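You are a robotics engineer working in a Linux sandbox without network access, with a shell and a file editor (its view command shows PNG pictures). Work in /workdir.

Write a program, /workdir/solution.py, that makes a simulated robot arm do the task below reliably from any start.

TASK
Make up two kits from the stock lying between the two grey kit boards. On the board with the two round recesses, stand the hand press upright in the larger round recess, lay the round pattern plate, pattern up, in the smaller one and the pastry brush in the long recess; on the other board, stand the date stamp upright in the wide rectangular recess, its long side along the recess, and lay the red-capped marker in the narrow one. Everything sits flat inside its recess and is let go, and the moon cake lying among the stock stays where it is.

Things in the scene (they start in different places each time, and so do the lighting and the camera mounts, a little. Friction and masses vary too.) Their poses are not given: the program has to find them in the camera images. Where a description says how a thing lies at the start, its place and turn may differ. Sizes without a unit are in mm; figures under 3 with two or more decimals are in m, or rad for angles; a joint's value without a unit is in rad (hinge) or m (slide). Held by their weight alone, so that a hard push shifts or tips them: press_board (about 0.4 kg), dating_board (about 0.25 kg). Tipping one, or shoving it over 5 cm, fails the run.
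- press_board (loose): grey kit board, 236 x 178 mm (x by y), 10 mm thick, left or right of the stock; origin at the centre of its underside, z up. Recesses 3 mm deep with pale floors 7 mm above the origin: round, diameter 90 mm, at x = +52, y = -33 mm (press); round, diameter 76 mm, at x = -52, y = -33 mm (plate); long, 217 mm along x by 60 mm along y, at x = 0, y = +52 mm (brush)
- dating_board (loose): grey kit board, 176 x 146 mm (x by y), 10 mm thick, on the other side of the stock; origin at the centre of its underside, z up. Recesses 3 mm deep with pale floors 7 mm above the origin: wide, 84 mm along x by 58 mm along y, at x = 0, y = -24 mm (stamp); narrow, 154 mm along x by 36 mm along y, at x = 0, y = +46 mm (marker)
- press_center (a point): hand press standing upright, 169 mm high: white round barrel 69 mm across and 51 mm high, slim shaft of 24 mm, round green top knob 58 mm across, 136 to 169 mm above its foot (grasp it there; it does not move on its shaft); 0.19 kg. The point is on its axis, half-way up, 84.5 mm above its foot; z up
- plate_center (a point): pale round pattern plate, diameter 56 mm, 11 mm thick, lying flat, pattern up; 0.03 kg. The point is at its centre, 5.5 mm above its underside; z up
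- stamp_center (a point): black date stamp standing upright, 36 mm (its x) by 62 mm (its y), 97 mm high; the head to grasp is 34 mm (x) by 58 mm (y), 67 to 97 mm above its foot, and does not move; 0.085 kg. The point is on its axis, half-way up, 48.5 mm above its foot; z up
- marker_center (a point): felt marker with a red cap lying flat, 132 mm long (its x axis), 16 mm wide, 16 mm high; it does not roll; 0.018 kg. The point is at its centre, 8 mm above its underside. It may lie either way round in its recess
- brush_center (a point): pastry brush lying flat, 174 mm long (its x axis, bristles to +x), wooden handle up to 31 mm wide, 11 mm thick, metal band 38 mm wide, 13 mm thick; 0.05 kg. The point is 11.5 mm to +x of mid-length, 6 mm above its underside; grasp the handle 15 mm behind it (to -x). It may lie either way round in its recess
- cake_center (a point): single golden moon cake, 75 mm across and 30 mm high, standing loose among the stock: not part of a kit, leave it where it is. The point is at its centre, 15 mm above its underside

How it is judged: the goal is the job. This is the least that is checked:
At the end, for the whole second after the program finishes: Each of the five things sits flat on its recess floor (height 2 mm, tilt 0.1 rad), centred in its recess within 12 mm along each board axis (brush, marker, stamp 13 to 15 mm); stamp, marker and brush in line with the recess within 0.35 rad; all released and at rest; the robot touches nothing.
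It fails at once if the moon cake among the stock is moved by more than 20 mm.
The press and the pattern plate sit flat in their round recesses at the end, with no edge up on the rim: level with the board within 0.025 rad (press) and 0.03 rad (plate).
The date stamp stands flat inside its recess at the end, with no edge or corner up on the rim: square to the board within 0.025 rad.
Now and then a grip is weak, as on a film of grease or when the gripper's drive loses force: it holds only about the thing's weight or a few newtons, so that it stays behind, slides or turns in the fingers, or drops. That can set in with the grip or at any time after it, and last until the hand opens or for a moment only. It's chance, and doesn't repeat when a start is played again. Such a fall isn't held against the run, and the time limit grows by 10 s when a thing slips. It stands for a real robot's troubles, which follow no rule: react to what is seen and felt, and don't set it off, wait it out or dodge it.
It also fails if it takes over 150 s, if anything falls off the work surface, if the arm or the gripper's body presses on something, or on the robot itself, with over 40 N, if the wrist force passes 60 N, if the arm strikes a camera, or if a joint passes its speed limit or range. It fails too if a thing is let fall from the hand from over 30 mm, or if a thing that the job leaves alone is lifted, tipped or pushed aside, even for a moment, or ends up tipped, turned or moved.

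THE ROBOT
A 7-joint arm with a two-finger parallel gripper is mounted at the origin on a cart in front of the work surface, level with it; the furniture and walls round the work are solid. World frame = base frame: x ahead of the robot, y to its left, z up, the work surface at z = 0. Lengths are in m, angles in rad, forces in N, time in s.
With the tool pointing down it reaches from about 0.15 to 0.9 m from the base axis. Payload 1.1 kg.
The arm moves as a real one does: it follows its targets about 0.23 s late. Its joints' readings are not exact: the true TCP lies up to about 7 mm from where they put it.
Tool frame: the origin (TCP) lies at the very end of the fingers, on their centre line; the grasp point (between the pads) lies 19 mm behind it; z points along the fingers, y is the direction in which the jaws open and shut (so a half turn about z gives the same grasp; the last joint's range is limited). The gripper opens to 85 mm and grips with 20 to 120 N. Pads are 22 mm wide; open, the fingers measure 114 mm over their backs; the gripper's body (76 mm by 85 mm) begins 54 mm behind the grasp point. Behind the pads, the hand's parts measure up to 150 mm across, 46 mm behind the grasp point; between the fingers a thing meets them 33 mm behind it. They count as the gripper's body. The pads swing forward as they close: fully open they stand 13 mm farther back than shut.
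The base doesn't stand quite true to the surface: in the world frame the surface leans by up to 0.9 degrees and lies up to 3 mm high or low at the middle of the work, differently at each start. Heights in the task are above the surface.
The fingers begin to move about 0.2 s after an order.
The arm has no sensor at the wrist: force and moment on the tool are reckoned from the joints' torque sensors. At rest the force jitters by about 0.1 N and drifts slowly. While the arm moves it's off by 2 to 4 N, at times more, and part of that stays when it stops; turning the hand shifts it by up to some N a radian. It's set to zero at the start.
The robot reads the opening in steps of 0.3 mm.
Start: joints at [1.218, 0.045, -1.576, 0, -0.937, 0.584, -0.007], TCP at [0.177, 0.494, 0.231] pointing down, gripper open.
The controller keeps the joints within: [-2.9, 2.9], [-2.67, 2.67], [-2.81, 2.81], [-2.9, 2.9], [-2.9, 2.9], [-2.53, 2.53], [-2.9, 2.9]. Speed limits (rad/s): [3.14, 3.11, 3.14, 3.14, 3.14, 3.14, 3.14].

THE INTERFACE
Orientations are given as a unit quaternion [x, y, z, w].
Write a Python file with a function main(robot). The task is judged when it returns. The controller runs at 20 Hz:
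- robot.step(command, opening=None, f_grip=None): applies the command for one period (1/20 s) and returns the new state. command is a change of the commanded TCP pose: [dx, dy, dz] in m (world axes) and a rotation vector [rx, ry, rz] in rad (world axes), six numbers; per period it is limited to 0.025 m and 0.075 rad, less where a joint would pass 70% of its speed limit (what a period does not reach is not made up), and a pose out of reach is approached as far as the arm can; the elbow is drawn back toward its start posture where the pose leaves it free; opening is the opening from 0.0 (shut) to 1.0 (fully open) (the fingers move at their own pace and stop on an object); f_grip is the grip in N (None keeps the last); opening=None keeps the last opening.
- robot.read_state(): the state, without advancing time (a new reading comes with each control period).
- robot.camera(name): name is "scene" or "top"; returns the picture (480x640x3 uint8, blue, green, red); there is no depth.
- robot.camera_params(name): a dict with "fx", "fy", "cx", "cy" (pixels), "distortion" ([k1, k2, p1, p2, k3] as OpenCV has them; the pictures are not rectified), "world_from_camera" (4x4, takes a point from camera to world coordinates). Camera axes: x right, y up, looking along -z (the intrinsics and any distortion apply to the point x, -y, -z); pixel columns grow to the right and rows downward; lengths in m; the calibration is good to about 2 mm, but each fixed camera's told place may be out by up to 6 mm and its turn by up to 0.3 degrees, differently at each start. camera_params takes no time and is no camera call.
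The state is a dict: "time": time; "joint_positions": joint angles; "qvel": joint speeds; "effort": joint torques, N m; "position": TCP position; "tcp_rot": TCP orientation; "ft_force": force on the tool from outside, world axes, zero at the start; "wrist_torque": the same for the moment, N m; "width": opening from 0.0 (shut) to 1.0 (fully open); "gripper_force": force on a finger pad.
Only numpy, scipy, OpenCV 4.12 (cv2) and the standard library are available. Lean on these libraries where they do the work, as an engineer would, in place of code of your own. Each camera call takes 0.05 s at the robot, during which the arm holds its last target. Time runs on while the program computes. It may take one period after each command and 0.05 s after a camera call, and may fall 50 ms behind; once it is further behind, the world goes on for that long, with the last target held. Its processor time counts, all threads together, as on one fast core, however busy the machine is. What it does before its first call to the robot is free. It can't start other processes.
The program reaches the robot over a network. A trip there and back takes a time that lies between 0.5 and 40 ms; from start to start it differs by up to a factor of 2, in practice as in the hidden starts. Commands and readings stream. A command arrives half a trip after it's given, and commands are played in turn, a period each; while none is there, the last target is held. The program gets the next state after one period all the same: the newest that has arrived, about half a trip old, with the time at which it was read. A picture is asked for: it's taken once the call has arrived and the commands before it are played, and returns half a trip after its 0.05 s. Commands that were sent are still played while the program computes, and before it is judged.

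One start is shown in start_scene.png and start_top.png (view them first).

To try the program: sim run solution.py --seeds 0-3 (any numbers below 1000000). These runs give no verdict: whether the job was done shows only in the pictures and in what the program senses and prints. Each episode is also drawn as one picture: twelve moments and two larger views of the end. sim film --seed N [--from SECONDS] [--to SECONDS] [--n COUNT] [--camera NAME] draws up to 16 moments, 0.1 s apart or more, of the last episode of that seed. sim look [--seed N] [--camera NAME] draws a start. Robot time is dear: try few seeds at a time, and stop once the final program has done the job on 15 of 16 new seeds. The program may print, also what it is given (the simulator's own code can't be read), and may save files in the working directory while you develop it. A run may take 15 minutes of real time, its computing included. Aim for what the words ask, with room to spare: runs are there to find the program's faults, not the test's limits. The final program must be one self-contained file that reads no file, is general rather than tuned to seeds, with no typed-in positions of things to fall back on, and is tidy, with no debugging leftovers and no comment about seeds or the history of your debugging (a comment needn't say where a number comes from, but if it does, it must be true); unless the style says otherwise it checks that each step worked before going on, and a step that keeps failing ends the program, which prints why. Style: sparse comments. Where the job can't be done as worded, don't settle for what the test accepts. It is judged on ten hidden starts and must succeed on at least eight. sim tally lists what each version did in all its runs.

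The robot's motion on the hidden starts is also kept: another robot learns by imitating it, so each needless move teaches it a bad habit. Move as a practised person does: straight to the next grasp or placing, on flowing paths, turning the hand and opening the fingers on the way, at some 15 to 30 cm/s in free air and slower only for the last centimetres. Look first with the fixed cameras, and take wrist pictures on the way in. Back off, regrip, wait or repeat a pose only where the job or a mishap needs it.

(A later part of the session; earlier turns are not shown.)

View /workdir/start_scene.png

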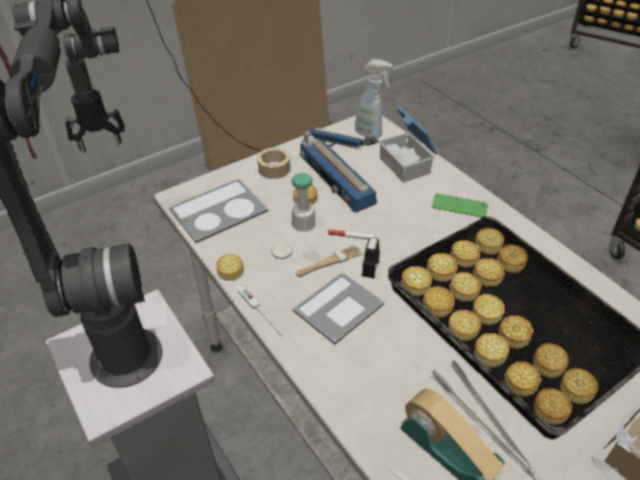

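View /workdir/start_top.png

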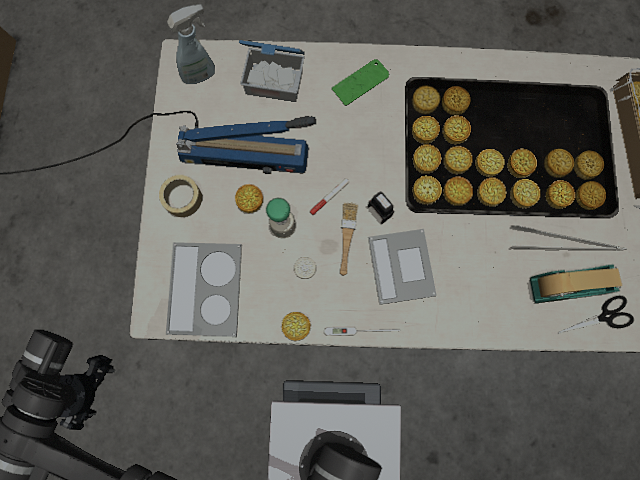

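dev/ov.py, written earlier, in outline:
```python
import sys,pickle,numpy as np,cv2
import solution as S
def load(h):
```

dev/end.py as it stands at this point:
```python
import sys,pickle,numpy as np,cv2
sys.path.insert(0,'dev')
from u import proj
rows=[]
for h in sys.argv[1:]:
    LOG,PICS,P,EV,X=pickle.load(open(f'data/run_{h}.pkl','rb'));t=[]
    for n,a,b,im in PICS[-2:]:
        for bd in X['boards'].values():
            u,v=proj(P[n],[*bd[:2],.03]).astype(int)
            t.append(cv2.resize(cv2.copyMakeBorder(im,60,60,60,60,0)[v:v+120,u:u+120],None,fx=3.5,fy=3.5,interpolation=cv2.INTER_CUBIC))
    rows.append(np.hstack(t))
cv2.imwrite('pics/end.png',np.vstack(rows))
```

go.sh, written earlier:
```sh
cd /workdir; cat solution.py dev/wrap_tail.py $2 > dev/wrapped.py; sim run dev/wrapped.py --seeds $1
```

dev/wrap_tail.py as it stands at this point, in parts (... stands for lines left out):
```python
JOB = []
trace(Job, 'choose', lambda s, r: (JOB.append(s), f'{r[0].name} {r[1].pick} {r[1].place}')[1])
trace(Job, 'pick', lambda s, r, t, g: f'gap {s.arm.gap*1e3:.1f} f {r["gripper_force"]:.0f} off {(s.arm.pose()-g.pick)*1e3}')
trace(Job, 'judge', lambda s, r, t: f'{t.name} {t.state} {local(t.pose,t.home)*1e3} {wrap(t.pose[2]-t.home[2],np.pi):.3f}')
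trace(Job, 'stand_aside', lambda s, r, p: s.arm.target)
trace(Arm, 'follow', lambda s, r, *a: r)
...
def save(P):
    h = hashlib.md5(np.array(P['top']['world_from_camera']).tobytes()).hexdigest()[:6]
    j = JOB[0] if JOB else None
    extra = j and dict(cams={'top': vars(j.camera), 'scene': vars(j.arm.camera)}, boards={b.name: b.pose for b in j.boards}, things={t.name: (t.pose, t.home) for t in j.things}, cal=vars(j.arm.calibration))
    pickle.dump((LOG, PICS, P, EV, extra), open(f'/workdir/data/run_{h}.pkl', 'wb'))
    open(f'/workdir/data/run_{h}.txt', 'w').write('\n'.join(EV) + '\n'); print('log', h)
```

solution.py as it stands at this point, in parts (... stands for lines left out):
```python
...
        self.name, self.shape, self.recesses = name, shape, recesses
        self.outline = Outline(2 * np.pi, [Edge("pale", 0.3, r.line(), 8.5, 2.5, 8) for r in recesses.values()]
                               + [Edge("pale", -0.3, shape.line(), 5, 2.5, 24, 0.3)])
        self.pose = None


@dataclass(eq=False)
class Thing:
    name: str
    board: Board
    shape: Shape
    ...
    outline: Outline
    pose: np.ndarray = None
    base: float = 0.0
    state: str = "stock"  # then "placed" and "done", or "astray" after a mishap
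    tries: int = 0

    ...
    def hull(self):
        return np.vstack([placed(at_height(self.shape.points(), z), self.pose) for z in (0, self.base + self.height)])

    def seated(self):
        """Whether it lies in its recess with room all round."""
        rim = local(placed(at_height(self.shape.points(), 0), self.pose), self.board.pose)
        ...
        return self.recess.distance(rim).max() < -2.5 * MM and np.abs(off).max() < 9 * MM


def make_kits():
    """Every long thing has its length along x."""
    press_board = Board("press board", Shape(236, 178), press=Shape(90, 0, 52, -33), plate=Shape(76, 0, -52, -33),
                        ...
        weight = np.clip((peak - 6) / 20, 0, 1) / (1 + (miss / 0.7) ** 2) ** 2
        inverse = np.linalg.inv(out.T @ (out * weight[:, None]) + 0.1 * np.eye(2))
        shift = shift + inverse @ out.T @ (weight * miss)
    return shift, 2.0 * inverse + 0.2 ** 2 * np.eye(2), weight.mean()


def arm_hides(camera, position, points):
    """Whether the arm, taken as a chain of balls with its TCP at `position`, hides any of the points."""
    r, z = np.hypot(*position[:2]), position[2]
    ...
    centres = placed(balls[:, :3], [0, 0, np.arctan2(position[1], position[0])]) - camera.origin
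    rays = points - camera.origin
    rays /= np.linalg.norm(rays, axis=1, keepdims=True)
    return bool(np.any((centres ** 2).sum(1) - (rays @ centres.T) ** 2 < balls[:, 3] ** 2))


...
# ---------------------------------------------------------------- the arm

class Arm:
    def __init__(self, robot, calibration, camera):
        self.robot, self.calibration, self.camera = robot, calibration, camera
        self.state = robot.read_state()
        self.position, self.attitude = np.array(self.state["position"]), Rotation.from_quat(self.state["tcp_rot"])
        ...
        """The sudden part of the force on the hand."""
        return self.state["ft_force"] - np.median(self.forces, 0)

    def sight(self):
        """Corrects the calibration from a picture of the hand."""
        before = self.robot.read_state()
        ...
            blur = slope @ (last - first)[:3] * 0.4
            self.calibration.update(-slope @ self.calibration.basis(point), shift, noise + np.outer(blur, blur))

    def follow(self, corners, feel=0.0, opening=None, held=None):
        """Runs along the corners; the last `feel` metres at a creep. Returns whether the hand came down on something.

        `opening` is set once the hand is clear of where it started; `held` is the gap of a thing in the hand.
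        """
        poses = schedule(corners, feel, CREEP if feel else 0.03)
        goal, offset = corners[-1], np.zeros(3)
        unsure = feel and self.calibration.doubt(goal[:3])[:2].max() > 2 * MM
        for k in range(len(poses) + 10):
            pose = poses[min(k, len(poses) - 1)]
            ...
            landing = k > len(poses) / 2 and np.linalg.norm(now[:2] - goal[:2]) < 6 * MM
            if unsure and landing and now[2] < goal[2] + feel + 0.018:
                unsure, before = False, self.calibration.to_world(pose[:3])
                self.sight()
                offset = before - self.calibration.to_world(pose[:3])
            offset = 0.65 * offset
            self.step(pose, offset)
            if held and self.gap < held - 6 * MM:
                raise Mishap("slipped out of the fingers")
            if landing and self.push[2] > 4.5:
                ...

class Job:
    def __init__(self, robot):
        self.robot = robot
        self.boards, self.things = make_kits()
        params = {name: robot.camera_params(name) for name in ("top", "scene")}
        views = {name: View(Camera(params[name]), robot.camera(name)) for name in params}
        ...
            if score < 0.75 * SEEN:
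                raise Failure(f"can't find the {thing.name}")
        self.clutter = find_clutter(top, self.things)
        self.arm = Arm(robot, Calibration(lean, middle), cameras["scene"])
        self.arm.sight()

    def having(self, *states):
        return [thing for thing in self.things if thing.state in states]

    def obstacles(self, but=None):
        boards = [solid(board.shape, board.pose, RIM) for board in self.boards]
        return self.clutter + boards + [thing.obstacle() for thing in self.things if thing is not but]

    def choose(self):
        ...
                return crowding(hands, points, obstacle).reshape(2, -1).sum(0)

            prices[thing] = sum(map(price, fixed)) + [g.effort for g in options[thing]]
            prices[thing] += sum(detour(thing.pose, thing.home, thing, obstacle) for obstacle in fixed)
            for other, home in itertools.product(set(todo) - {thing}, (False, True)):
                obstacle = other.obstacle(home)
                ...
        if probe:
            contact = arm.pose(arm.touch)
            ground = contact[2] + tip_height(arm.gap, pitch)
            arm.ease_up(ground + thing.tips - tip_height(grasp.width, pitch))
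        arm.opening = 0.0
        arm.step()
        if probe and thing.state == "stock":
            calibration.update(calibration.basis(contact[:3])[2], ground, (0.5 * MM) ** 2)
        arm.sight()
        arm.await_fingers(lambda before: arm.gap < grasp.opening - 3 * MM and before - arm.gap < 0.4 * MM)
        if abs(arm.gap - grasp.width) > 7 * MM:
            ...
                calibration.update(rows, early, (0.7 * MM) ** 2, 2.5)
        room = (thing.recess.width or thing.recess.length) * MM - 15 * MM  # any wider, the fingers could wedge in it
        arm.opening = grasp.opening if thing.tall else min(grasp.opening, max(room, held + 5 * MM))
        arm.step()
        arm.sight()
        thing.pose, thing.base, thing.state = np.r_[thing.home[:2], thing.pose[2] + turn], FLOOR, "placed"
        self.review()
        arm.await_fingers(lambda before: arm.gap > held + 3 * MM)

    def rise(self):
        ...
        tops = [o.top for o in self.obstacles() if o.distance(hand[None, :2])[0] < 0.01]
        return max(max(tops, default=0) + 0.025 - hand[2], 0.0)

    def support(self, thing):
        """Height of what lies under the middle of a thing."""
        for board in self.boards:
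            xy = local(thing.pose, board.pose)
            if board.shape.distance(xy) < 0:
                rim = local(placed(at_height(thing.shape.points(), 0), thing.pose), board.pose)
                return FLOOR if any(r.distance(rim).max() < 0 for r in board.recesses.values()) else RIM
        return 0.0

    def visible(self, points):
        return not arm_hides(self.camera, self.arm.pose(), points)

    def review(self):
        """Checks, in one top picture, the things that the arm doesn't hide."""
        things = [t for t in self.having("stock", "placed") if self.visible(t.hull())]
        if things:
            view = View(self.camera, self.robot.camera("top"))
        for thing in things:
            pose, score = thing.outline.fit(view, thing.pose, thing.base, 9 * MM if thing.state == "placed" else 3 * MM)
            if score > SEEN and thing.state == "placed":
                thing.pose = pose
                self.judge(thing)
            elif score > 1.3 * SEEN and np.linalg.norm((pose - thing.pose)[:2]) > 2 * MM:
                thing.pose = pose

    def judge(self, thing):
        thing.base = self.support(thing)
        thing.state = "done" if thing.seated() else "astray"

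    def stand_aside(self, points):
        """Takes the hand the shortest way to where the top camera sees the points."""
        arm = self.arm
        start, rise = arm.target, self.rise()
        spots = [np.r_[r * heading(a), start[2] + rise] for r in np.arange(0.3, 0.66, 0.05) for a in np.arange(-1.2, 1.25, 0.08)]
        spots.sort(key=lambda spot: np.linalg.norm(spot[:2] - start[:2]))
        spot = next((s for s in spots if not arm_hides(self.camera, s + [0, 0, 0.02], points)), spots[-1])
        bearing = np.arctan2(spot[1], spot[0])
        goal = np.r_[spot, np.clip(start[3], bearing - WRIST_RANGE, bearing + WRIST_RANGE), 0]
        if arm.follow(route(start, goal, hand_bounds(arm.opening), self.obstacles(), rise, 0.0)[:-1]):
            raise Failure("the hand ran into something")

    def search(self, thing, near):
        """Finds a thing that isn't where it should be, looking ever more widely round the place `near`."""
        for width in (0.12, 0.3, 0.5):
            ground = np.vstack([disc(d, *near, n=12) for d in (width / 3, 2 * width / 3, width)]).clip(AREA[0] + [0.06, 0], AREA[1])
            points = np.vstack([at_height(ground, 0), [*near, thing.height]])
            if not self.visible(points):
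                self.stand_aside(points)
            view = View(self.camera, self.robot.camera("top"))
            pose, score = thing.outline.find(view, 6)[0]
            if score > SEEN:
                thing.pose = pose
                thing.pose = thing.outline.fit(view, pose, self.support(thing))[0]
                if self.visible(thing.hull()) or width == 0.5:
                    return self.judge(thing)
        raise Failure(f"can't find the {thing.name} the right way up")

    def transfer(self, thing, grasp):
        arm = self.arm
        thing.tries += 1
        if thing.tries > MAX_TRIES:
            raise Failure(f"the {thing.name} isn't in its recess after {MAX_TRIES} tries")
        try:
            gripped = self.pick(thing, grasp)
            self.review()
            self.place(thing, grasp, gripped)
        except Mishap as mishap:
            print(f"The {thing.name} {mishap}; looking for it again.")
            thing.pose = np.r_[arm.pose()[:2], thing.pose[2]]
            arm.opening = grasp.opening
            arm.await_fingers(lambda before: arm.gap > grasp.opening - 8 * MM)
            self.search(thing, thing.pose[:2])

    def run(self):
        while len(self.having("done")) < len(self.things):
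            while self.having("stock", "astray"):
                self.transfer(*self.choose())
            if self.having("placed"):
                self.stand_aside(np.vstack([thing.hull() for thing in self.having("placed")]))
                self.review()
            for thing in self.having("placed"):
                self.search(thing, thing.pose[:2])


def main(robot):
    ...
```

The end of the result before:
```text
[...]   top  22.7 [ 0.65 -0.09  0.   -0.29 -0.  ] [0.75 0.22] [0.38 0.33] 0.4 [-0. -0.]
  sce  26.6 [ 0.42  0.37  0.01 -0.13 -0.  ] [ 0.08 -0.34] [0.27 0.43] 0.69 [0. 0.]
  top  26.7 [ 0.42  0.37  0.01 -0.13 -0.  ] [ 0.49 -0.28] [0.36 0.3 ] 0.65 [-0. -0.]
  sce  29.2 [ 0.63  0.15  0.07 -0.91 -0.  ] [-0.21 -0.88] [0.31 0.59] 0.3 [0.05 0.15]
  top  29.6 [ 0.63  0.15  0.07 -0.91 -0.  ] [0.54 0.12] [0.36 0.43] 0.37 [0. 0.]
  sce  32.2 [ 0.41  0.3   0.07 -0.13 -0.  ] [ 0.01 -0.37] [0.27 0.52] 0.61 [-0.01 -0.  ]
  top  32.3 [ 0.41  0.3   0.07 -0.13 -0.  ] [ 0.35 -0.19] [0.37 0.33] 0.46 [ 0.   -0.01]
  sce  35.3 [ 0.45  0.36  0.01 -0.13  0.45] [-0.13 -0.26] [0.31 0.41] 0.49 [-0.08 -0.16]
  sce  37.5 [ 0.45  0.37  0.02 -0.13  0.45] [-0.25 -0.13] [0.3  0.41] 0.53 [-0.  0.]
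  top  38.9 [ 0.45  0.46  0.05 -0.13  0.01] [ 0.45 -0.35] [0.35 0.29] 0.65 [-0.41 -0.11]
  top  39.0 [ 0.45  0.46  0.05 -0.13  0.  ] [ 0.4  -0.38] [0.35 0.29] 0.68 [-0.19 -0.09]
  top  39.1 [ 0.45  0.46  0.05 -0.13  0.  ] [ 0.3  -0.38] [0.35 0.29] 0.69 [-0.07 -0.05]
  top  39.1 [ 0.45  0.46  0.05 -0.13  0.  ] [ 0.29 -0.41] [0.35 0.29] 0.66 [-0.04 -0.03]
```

```bash
cd /workdir; cat > dev/t11.py <<'E'
from ov import *
from solution import *
B,TH=make_kits();T=[]
for h in sys.argv[1:]:
    LOG,PICS,cams,X,cal=load(h);v=View(cams['top'],PICS[-2][3]);home=X['things']['press'][1]
    p,s=TH[4].outline.fit(v,home,FLOOR,.009)
    d=cams['top'].origin[:2]-p[:2];yaw=np.arctan2(d[1],d[0]);arc=heading(np.linspace(-1.5,1.5,25)).T*34.5
    o=Outline(0,[Edge('light',-.25,arc,1,2.2,3)]);q,w=o.fit(v,np.r_[p[:2],yaw],FLOOR,.009)
    print(h,local(p,home)*1e3,local(q,home)*1e3,w)
    T.append(tile(PICS[-2][3],v.camera,[*home[:2],.03],[(placed(at_height(arc*MM,.008),q),(0,0,255))],8,28))
    home=X['things']['stamp'][1];p,s=TH[3].outline.fit(v,home,FLOOR,.009);print('   stamp',local(p,home)*1e3,s)
    T.append(tile(PICS[-2][3],v.camera,[*home[:2],.03],[(placed(at_height(box(.062,.036),.007),p),(0,0,255))],8,28))
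T+=[T[0]*0]*(-len(T)%4)
cv2.imwrite('pics/a.png',np.vstack([np.hstack(T[i:i+4]) for i in range(0,len(T),4)]))
E
python3 dev/t11.py old0 old559d4f old4eafb0 olda80f52
```

View /workdir/pics/a.png

```text
old0 [ 3.32 -3.15] [ 4.06 -4.91] 0.35394582
   stamp [ 2.14 -1.33] 0.5514045357704163
old559d4f [ 5.53 -1.03] [ 4.96 -2.06] 0.72016287
   stamp [-1.32 -5.3 ] 0.5450924634933472
old4eafb0 [1.17 2.1 ] [2.52 3.09] 0.7913271
   stamp [ 4.41 -3.42] 0.5284112095832825
olda80f52 [-0.3   2.26] [1.55 1.45] 0.8182203
   stamp [-10.11   7.73] 0.11111377447843551
```

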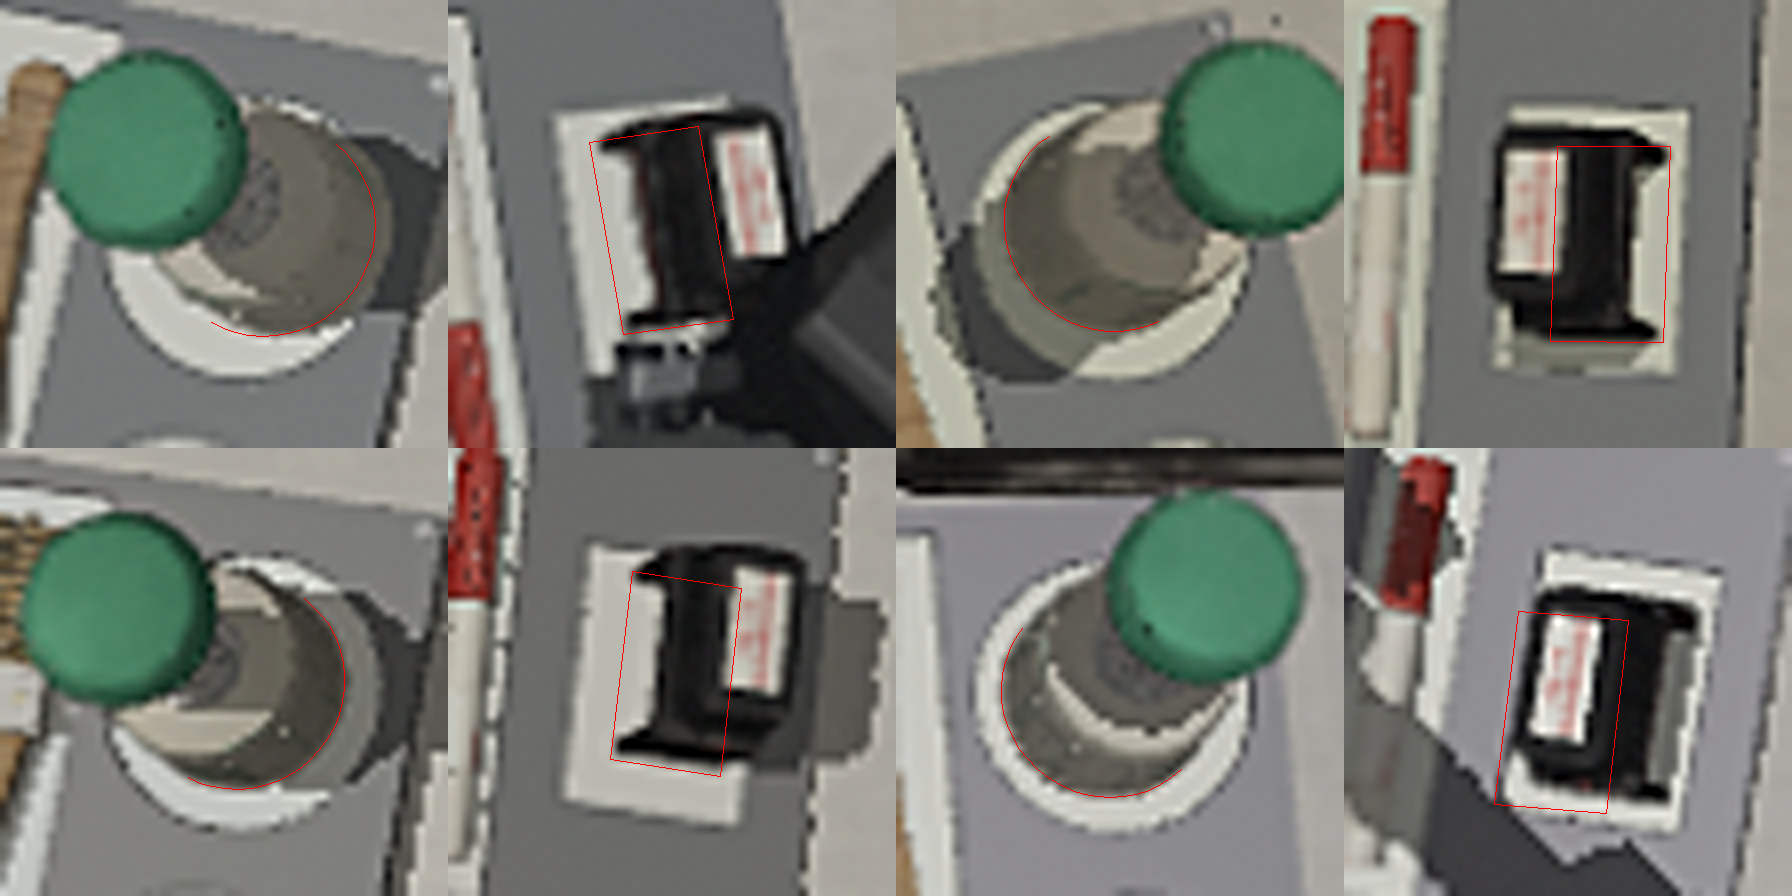

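```bash
cd /workdir; python3 - <<'E'
s=open('solution.py').read()
def rep(a,b,n=1):
    global s
    assert s.count(a)>=1,a
    s=s.replace(a,b)
rep("2.0 * inverse + 0.2 ** 2 * np.eye(2)","2.0 * inverse + 0.3 ** 2 * np.eye(2)")
rep('''def arm_hides(camera, position, points):''','''def arm_hides(camera, position, points, margin=0.0):''')
rep("< balls[:, 3] ** 2))","< (balls[:, 3] + margin) ** 2))")
# seating
a=s.index('    def seated(self)');b=s.index('def make_kits')
s=s[:a]+'''    def footprint(self, board):
        return local(placed(at_height(self.shape.points(), 0), self.pose), board.pose)

    def seated(self, view):
        """Whether it lies in its recess with room all round."""
        off = local(self.pose, self.home)
        if self.recess.distance(self.footprint(self.board)).max() > -2 * MM or np.abs(off).max() > 9 * MM:
            return False
        # A tall thing with one edge on the rim leans inward, so its top looks better placed than its foot is.
        if self.tall and self.shape.width:
            return np.abs(off).max() < 5 * MM and (self.state == "placed" or abs(off[1]) < 2.5 * MM)
        if self.tall and np.linalg.norm(off) > 2.5 * MM:
            facing = view.camera.origin[:2] - self.pose[:2]
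            arc = Outline(0, [Edge("light", -0.25, heading(np.linspace(-1.5, 1.5, 25)).T * self.shape.length / 2, 1, spacing=3)])
            foot, score = arc.fit(view, np.r_[self.pose[:2], np.arctan2(facing[1], facing[0])], FLOOR, 9 * MM)
            return score > 0.5 and np.linalg.norm(local(foot, self.home)) < 7.5 * MM
        return True


'''+s[b:]
rep('''  # then "placed" and "done", or "astray" after a mishap''','''  # "stock" on the table, "placed" but not yet checked, "done", or "astray" on a board''')
rep('''    def __init__(self, robot, calibration, camera):
        self.robot, self.calibration, self.camera = robot, calibration, camera''','''    def __init__(self, robot, calibration, cameras):
        self.robot, self.calibration, self.cameras = robot, calibration, cameras''')
a=s.index('    def sight(self)');b=s.index('    def follow(')
s=s[:a]+'''    def photo(self, name):
        """Takes a picture and, if it shows the hand, corrects the calibration. Returns it and whether it did."""
        camera, before = self.cameras[name], self.robot.read_state()
        picture = self.robot.camera(name)
        after = self.robot.read_state()
        first, last = self.pose(before), self.pose(after)
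        hand = last + (first - last) * PERIOD / max(after["time"] - before["time"], PERIOD)
        shift, noise, share = find_hand(camera, picture, hand, before["width"] * FULL_GAP)
        shown = share > 0.4 and abs(after["width"] - before["width"]) < 0.02
        if shown:
            point = hand[:3] + [0, 0, 0.04]
            slope = (camera.project(point + MM * np.eye(3)) - camera.project(point)).T / MM
            blur = slope @ (last - first)[:3] * 0.3
            self.calibration.update(-slope @ self.calibration.basis(point), shift, noise + np.outer(blur, blur))
        return picture, shown

'''+s[b:]
rep('''        goal, offset = corners[-1], np.zeros(3)
        unsure = feel and self.calibration.doubt(goal[:3])[:2].max() > 2 * MM''','''        goal, offset, slack_grip = corners[-1], np.zeros(3), 0
        unsure = feel and self.calibration.doubt(goal[:3])[:2].max() > 1.5 * MM''')
rep('''                self.sight()
                offset =''','''                if not (held and self.photo("top")[1]):
                    self.photo("scene")
                offset =''')
rep('''            if held and self.gap < held - 6 * MM:''','''            slack_grip = slack_grip + 1 if self.state["gripper_force"] < 0.1 else 0
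            if held and (self.gap < held - 6 * MM or slack_grip > 4):''')
rep('''cameras["scene"])
        self.arm.sight()''','''cameras)
        self.arm.photo("scene")''')
rep('''            prices[thing] += sum(detour''','''            if thing.base == 0:
                prices[thing] += sum(crowding(hands[:len(options[thing])], points, board.obstacle()) for board in self.boards)
            prices[thing] += sum(detour''')
rep('''        boards = [solid(board.shape, board.pose, RIM) for board in self.boards]
        return self.clutter + boards + [thing.obstacle() for thing in self.things if thing is not but]''','''        return self.clutter + [body.obstacle() for body in self.boards + self.things if body is not but]''')
rep('''        self.pose = None

''','''        self.pose = None

    def obstacle(self):
        return solid(self.shape, self.pose, RIM)

''')
rep('''            arm.ease_up(ground + thing.tips - tip_height(grasp.width, pitch))''','''            tips = ground + thing.tips if thing.state == "stock" else max(thing.base + thing.tips, ground + 1.5 * MM)
            arm.ease_up(tips - tip_height(grasp.width, pitch))''')
rep('''        arm.sight()
        arm.await_fingers(lambda before: arm.gap < grasp''','''        arm.photo("scene")
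        arm.await_fingers(lambda before: arm.gap < grasp''')
rep('''        arm.step()
        arm.sight()
        thing.pose,''','''        arm.step()
        thing.pose,''')
a=s.index('    def support(self');b=s.index('    def transfer(')
s=s[:a]+'''    def support(self, thing):
        """Height of what lies under the middle of a thing."""
        for board in self.boards:
            if board.shape.distance(local(thing.pose, board.pose)) < 0:
                return FLOOR if any(r.distance(thing.footprint(board)).max() < 0 for r in board.recesses.values()) else RIM
        return 0.0

    def visible(self, points):
        return not arm_hides(self.camera, self.arm.pose(), points)

    def look(self):
        """A top picture; the boards, and what lies on them, are followed if they have been pushed."""
        view = View(self.camera, self.arm.photo("top")[0])
        for board in self.boards:
            if self.visible(np.array([[*board.pose[:2], RIM]])):
                pose, score = board.outline.fit(view, board.pose, reach=12 * MM if self.troubled else 3 * MM)
                if score > 0.4 and np.linalg.norm((pose - board.pose) * [1, 1, 0.1]) > 2 * MM:
                    for thing in self.having("placed", "done"):
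                        if thing.board is board:
                            spot = placed([[*local(thing.pose, board.pose), 0]], pose)[0]
                            thing.pose = np.r_[spot[:2], thing.pose[2] + pose[2] - board.pose[2]]
                    board.pose = pose
        return view

    def review(self, but=None):
        """Checks the things that the arm doesn't hide: those just placed, and those still to be taken."""
        view = self.look()
        for thing in self.having("stock", "astray", "placed"):
            if thing is not but and self.visible(thing.hull()):
                pose, score = thing.outline.fit(view, thing.pose, thing.base, 9 * MM if thing.state == "placed" else 3 * MM)
                if score > SEEN and thing.state == "placed":
                    thing.pose = pose
                    self.judge(thing, view)
                elif score > 1.3 * SEEN and np.linalg.norm((pose - thing.pose)[:2]) > 2 * MM:
                    thing.pose = pose
                elif score < 0.6 * SEEN:
                    self.locate(thing, view, 1.3 * SEEN)

    def locate(self, thing, view, least):
        """Searches the whole picture for a thing; returns whether it is in plain sight."""
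        for pose, score in thing.outline.find(view, 6):
            if score > least and self.visible(placed(at_height(thing.shape.points(), thing.height), pose)):
                thing.pose = pose
                thing.pose = thing.outline.fit(view, pose, self.support(thing))[0]
                self.judge(thing, view)
                return True
        return False

    def judge(self, thing, view):
        thing.base = self.support(thing)
        free = all(body.obstacle().distance(thing.hull()[:, :2]).min() > 0 for body in self.boards + self.things if body is not thing)
        thing.state = "done" if thing.seated(view) else "stock" if free else "astray"

    def stand_aside(self, points):
        """Takes the hand up and the shortest way to where the top camera sees the points."""
        arm, start = self.arm, self.arm.target
        z = max(start[2] + self.rise(), 0.09)
        spots = [np.r_[r * heading(a), z] for r in np.arange(0.3, 0.66, 0.04) for a in np.arange(-1.2, 1.25, 0.08)]
        spots = [spot for spot in spots if AREA[0, 1] + 0.1 < spot[1] < AREA[1, 1] - 0.05]
        spots.sort(key=lambda spot: np.linalg.norm(spot[:2] - start[:2]))
        spot = next((s for s in spots if not arm_hides(self.camera, s, points, 0.015)), spots[-1])
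        bearing = np.arctan2(spot[1], spot[0])
        goal = np.r_[spot, np.clip(start[3], bearing - WRIST_RANGE, bearing + WRIST_RANGE), 0]
        corners = route(start, goal, hand_bounds(max(arm.opening, arm.gap)), self.obstacles(), self.rise(), 0.0)
        if arm.follow(corners):
            raise Failure("the hand ran into something")

    def search(self, thing):
        """Finds a thing that isn't where it should be, looking ever more widely round where it was last."""
        self.troubled = True
        for other in self.having("done"):
            other.state = "placed"
        near = thing.pose[:2]
        for width in (thing.shape.length * MM + 0.07, 0.4, 0.8):
            ground = np.vstack([disc(width * k / 4, *near, n=16) for k in range(5)]).clip(AREA[0] + [0.1, 0], AREA[1])
            points = np.vstack([at_height(ground, 0), [*near, thing.height]])
            if not self.visible(points):
                self.stand_aside(points)
            if self.locate(thing, self.look(), SEEN):
                return self.review(thing)
        raise Failure(f"can't find the {thing.name} the right way up")

'''+s[b:]
rep('''            self.review()
            self.place(''','''            self.review(thing)
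            self.place(''')
rep('''            thing.pose = np.r_[arm.pose()[:2], thing.pose[2]]
''','''            thing.pose, thing.state = np.r_[arm.pose()[:2], thing.pose[2]], "astray"
''')
rep("self.search(thing, thing.pose[:2])","self.search(thing)")
rep('''            for thing in self.having("placed"):
                self.search(thing)''','''            for thing in self.having("placed")[:1]:
                self.search(thing)''')
rep('''        self.robot = robot
        self.boards,''','''        self.troubled = False
        self.boards,''')
rep('''        view = View(self.camera, self.arm.photo''','''        view = View(self.camera, self.arm.photo''')
rep('''        for other in self.having("done"):
            other.state = "placed"
        near =''','''        near =''')
rep('''            print(f"The {thing.name} {mishap}; looking for it again.")
''','''            print(f"The {thing.name} {mishap}; looking for it again.")
            for other in self.having("done"):
                other.state = "placed"
''')
open('solution.py','w').write(s)
s=open('dev/wrap_tail.py').read().replace("lambda s, r, t: f'{t.name} {t.state}","lambda s, r, t, v: f'{t.name} {t.state}").replace("vars(j.arm.camera)","vars(j.arm.cameras['scene'])");open('dev/wrap_tail.py','w').write(s)
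E
bash dev/go.sh 0,3,14,11; for h in 0d0807 a80f52 172ec4 28b5ac; do echo $h; grep -v -e hand -e follow data/run_$h.txt; done; python3 dev/end.py 0d0807 a80f52 172ec4 28b5ac
```

View /workdir/pics/end.png

```text
seed 0: ran (38.47 s, 0.8 s of it while the program computed)
  peaks (forces smoothed over 0.04 s; joint_speed as a share of its limit): {'wrist_N': 19.41, 'joint_speed': 0.51}
  printed:
    Both kits are made up. Seen off centre, in mm: marker 0.8, brush 1.5, plate 2.6, stamp 1.6, press 1.4.
    log 0d0807
seed 3: ran (35.23 s, 0.67 s of it while the program computed)
  peaks (forces smoothed over 0.04 s; joint_speed as a share of its limit): {'wrist_N': 25.3, 'joint_speed': 0.45}
  printed:
    Both kits are made up. Seen off centre, in mm: marker 1.7, brush 1.9, plate 1.5, stamp 0.0, press 5.1.
    log a80f52
seed 14: ran (21.13 s, 0.6 s of it while the program computed)
  peaks (forces smoothed over 0.04 s; joint_speed as a share of its limit): {'wrist_N': 50.7, 'joint_speed': 0.47}
  printed:
    FORCE 14.8083 [-9.75  6.   48.7 ]
    log 172ec4
    FORCE 19.65 [-11.91  -1.35  48.3 ]
    log 172ec4
    FORCE 19.7 [-12.48   2.76  50.61]
    log 172ec4
    Stopped: the way to the press's recess is blocked.
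    log 172ec4
seed 11: ran (38.38 s, 0.6 s of it while the program computed)
  peaks (forces smoothed over 0.04 s; joint_speed as a share of its limit): {'wrist_N': 20.62, 'joint_speed': 0.34}
  printed:
    Both kits are made up. Seen off centre, in mm: marker 1.9, brush 2.7, plate 1.4, stamp 1.7, press 2.2.
    log 28b5ac
seed 0 drawn, picture: /workdir/pics/film_31_0.png
seed 3 drawn, picture: /workdir/pics/film_31_3.png
seed 11 drawn, picture: /workdir/pics/film_31_11.png
seed 14 drawn, picture: /workdir/pics/film_31_14.png
4 run
0d0807
0.00   cal [ 2.08 -0.06] sd [0.33 0.34]  [-2.45  0.67  0.46]
0.00 choose marker [ 0.51 -0.04  0.    0.27  0.  ] [ 0.42 -0.26  0.01  0.09  0.  ]
5.08   cal [-0.51  2.3 ] sd [0.33 0.5 ]  [0.61 3.17 3.7 ]
6.49   cal 2.552185336961239 sd [0.5]  [-0.49  1.32  6.14]
6.49   cal [-0.06  0.18] sd [0.33 0.41]  [-0.24  1.59  6.14]
6.91 pick gap 14.6 f 32 off [ 1.53  1.72  0.42 -0.39 -1.89]
8.62   cal [-1.07  0.75] sd [0.49 0.42]  [-0.37  1.42  6.13]
9.68   cal -1.2551731077504025 sd [0.7]  [-0.39  1.36  6.28]
9.73   cal [-0.39  0.14] sd [0.48 0.39]  [-0.42  1.29  6.3 ]
9.95 choose plate [ 0.55 -0.14 -0.    0.    0.  ] [0.38 0.37 0.01 0.   0.  ]
11.75   cal [0.37 0.25] sd [0.34 0.4 ]  [-0.53  1.57  6.33]
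12.21 pick gap 54.4 f 31 off [ 0.72 -0.58  0.8   0.03 -1.74]
15.18   cal [0.57 0.39] sd [0.44 0.38]  [-0.17  1.99  6.25]
16.14   cal 1.728664410942828 sd [0.7]  [-0.08  2.17  6.28]
16.19   cal [0.15 0.14] sd [0.43 0.38]  [-0.    2.25  6.27]
16.19 judge marker done [ 0.75 -0.07] 0.000
16.40 choose press [0.49 0.14 0.13 0.   0.  ] [0.49 0.35 0.14 0.   0.  ]
18.65   cal [ 0.39 -0.17] sd [0.33 0.43]  [-0.06  2.2   6.27]
19.12 pick gap 54.4 f 30 off [ 0.7   0.01  0.89  0.2  -1.41]
19.12 judge plate done [2.57 0.52] 0.201
21.38   cal 0.7452900660001593 sd [0.7]  [-0.06  2.2   6.29]
21.43   cal [0.08 0.45] sd [0.4  0.37]  [0.02 2.25 6.27]
21.64 choose brush [0.66 0.06 0.   1.62 0.  ] [ 0.44  0.45  0.01 -0.2   0.  ]
24.44   cal [-0.23 -0.11] sd [0.34 0.4 ]  [0.06 2.13 6.26]
24.81 pick gap 26.8 f 29 off [ 0.44  0.36  0.9   0.11 -0.5 ]
24.81 judge press done [0.51 1.25] 0.201
28.98   cal 0.32193885348650275 sd [0.7]  [0.08 2.16 6.26]
29.02   cal [-0.34  0.09] sd [0.43 0.36]  [0.11 2.06 6.26]
29.23 choose stamp [0.45 0.05 0.07 0.08 0.  ] [ 0.42 -0.33  0.07  0.09  0.  ]
32.13   cal [ 0.21 -0.11] sd [0.34 0.45]  [0.07 2.06 6.26]
32.55 pick gap 33.8 f 31 off [ 0.52  0.04  0.75  0.33 -1.64]
32.55 judge brush done [-0.67  1.4 ] 0.015
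35.47   cal 0.9556216572447762 sd [0.7]  [0.09 2.13 6.21]
35.52   cal [ 0.21 -0.02] sd [0.44 0.4 ]  [0.1  2.15 6.19]
36.98 stand_aside [ 0.47 -0.41  0.13  0.09  0.  ]
36.98   cal [ 0.15 -0.15] sd [0.45 0.37]  [0.11 2.13 6.2 ]
36.98 judge stamp done [ 1.02 -1.22] 0.071
a80f52
0.00   cal [1.12 2.32] sd [0.33 0.34]  [-0.5   1.66  2.68]
0.00 choose brush [0.45 0.1  0.   2.   0.  ] [ 0.53 -0.17  0.01  0.03  0.  ]
3.90   cal [-1.02  0.5 ] sd [0.38 0.47]  [2.39 0.88 4.05]
5.82   cal -3.3863471273791887 sd [0.5]  [3.85 3.43 0.66]
5.82   cal [-0.1   0.43] sd [0.34 0.41]  [4.37 4.15 0.73]
6.22 pick gap 27.2 f 29 off [-1.8  -3.45 -0.36  0.15 -1.19]
8.69   cal [ 0.26 -0.07] sd [0.36 0.49]  [4.22 4.24 0.67]
9.67   cal 0.6095984955300661 sd [0.7]  [4.12 4.06 0.85]
9.93 choose plate [ 0.52 -0.06 -0.   -0.63  0.  ] [ 0.46 -0.26  0.01 -0.63  0.  ]
11.53   cal [0.11 0.16] sd [0.34 0.45]  [4.11 4.25 0.86]
11.95 pick gap 54.4 f 30 off [ 0.59 -0.18  0.88 -0.19 -1.46]
13.52   cal [-0.03 -0.74] sd [0.34 0.49]  [4.04 4.09 0.93]
14.49   cal -0.8375604525508963 sd [0.7]  [4.08 4.15 1.  ]
14.54   cal [-0.02  0.37] sd [0.41 0.44]  [4.11 4.2  0.97]
14.76 choose press [ 0.64  0.01  0.13 -0.63  0.  ] [ 0.57 -0.26  0.14 -0.63  0.  ]
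17.21   cal [ 0.03 -0.22] sd [0.36 0.47]  [4.1  4.18 0.93]
17.68 pick gap 54.4 f 30 off [ 0.93  0.26  1.12  0.18 -2.28]
17.68 judge brush done [ 1.46 -1.18] -0.025
17.68 judge plate done [-1.51 -0.32] -0.034
20.19   cal 1.8714345428390566 sd [0.7]  [4.11 4.21 0.83]
20.46 choose marker [ 0.65 -0.08  0.   -0.29  0.  ] [ 0.42  0.38  0.01 -0.13  0.  ]
22.61   cal [0.05 0.41] sd [0.35 0.42]  [4.2  4.44 0.86]
23.02 pick gap 14.6 f 32 off [ 0.46 -0.53  0.76  0.02 -2.1 ]
23.02   cal [0.89 0.39] sd [0.43 0.4 ]  [4.6  5.11 0.54]
23.02 judge press done [ 4.02 -3.14] -0.034
25.83   cal [ 0.54 -0.24] sd [0.42 0.37]  [4.51 5.41 0.52]
26.54   cal 2.9126843686140687 sd [0.7] REJ [4.51 5.41 0.52]
26.59   cal [0.92 0.  ] sd [0.46 0.37]  [4.55 5.73 0.49]
26.81 choose stamp [ 0.63  0.16  0.07 -0.91  0.  ] [ 0.41  0.31  0.07 -0.13  0.  ]
29.47 pick gap 33.5 f 33 off [ 0.63  0.22  0.9   0.23 -1.19]
29.47   cal [-0.    0.08] sd [0.43 0.45]  [4.55 5.73 0.49]
29.47 judge marker done [ 1.59 -0.55] 0.015
32.18   cal -2.1466974332818856 sd [0.7]  [4.44 5.55 0.79]
32.23   cal [-0.08 -0.15] sd [0.45 0.39]  [4.41 5.54 0.8 ]
33.74 stand_aside [ 0.4   0.42  0.13 -0.13  0.  ]
33.74   cal [-0.32 -0.46] sd [0.52 0.36]  [4.42 5.57 0.82]
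33.74 judge stamp done [0. 0.] 0.036
172ec4
0.00   cal [-0.98 -0.51] sd [0.33 0.34]  [ 0.92 -0.6  -0.75]
0.00 choose plate [ 0.46  0.01 -0.    0.94  0.  ] [ 0.53 -0.31  0.01  0.94  0.  ]
4.18   cal [-1.56  0.49] sd [0.39 0.49]  [ 4.49 -2.26  0.59]
5.75   cal 2.8386891172717013 sd [0.5]  [ 3.29 -4.31  3.38]
5.75   cal [-0.24 -0.28] sd [0.35 0.44]  [ 3.31 -5.06  3.36]
6.22 pick gap 54.4 f 32 off [ 3.5   3.54  0.78 -0.06 -4.26]
8.18   cal [-1.28 -0.14] sd [0.39 0.44]  [ 3.05 -5.76  3.55]
9.15   cal 1.4994320384952662 sd [0.7]  [ 3.07 -5.65  3.52]
9.20   cal [-0.27  0.14] sd [0.39 0.42]  [ 3.08 -5.72  3.54]
9.42 choose brush [ 0.69 -0.08  0.   -0.27  0.  ] [ 0.6  -0.21  0.01  0.15  0.  ]
11.42   cal [0.07 0.7 ] sd [0.35 0.55]  [ 3.18 -5.43  3.72]
12.73   cal 1.0407339997591456 sd [0.5]  [ 3.07 -5.56  4.05]
12.73   cal [-0.08  0.22] sd [0.35 0.45]  [ 3.17 -5.46  4.05]
13.14 pick gap 25.2 f 29 off [ 1.77  0.69  0.43  0.02 -5.02]
13.14 judge plate done [1.38 1.69] -0.146
14.76   cal 22.40968679328395 sd [0.7] REJ [ 3.17 -5.46  4.05]
15.03 choose press [0.57 0.03 0.13 0.   0.  ] [ 0.64 -0.29  0.14  0.    0.  ]
17.12   cal [ 0.17 -0.28] sd [0.34 0.44]  [ 3.22 -5.43  4.03]
17.58 pick gap 54.7 f 30 off [ 0.73  0.1   1.34  0.04 -2.44]
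17.58 judge brush done [ 5.08 -4.15] -0.041
28b5ac
0.00   cal [-1.29  1.74] sd [0.33 0.34]  [2.18 0.58 1.58]
0.00 choose marker [ 0.67 -0.12  0.    1.97  0.  ] [ 0.42 -0.24  0.01 -0.14  0.  ]
5.42   cal [-2.69  1.98] sd [0.36 0.49]  [ 7.28 -0.66  5.12]
7.54   cal -1.8535103158553028 sd [0.5]  [8.15 0.49 3.55]
7.54   cal [-0.11  0.54] sd [0.36 0.46]  [8.68 1.15 3.52]
7.96 pick gap 14.6 f 32 off [ 0.15 -2.56  0.12 -0.1   0.65]
10.78   cal [0.11 0.65] sd [0.47 0.44]  [9.03 1.34 3.5 ]
11.99   cal -2.496340305645077 sd [0.7]  [9.07 1.31 3.1 ]
12.04   cal [-0.07  0.22] sd [0.45 0.4 ]  [9.16 1.3  3.1 ]
12.26 choose brush [ 0.52 -0.13  0.    0.3   0.  ] [ 0.46  0.37  0.01 -0.19  0.  ]
13.91   cal [0.08 0.29] sd [0.33 0.38]  [9.23 1.57 3.11]
14.32 pick gap 26.5 f 29 off [ 0.51 -0.02  0.75 -0.66 -1.83]
14.32   cal [0.48 0.83] sd [0.48 0.41]  [9.84 2.18 2.94]
17.29   cal [1.64 1.2 ] sd [0.44 0.38]  [10.98  3.58  2.38]
18.36   cal -0.28111877738404634 sd [0.7]  [10.98  3.58  2.32]
18.41   cal [0.19 0.3 ] sd [0.43 0.38]  [11.15  3.68  2.3 ]
18.41 judge marker done [ 0.63 -1.8 ] 0.007
18.62 choose plate [ 0.66  0.2  -0.    0.    0.  ] [0.38 0.3  0.01 0.5  0.  ]
20.62   cal [ 0.06 -0.69] sd [0.34 0.43]  [11.07  3.56  2.22]
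21.08 pick gap 54.4 f 31 off [ 1.79  0.58  1.83  0.45 -3.49]
21.08   cal [0.31 0.31] sd [0.4  0.38]  [11.17  3.68  2.17]
21.08 judge brush done [ 2.49 -1.05] 0.005
23.74   cal -0.24744558156918584 sd [0.7]  [11.17  3.67  2.12]
23.79   cal [ 0.24 -0.21] sd [0.41 0.39]  [11.09  3.74  2.12]
24.00 choose press [0.64 0.04 0.13 0.63 0.  ] [0.49 0.28 0.14 0.63 0.  ]
26.60   cal [ 0.1  -0.42] sd [0.34 0.38]  [11.12  3.74  2.16]
27.06 pick gap 54.7 f 30 off [ 0.56  0.41  1.06 -0.04 -1.53]
27.06 judge plate done [ 1.25 -0.53] 0.688
29.72   cal 0.033151781307472206 sd [0.7]  [11.12  3.74  2.16]
29.77   cal [-0.02  0.07] sd [0.4  0.42]  [11.12  3.74  2.16]
29.98 choose stamp [ 0.46  0.01  0.07 -0.21  0.  ] [ 0.41 -0.31  0.07 -0.14  0.  ]
32.27   cal [ 0.24 -0.3 ] sd [0.34 0.47]  [11.08  3.73  2.13]
32.68 pick gap 33.5 f 32 off [ 0.64 -0.03  0.8   0.25 -1.9 ]
32.68 judge press done [1.63 1.46] 0.188
35.34   cal 1.0403081860689 sd [0.7]  [11.08  3.75  2.1 ]
35.39   cal [-0.05 -0.24] sd [0.45 0.39]  [11.05  3.74  2.11]
36.90 stand_aside [ 0.4  -0.42  0.13 -0.14  0.  ]
36.90   cal [0.44 0.09] sd [0.44 0.36]  [11.05  3.72  2.11]
36.90 judge stamp done [ 0.95 -1.38] 0.000
```

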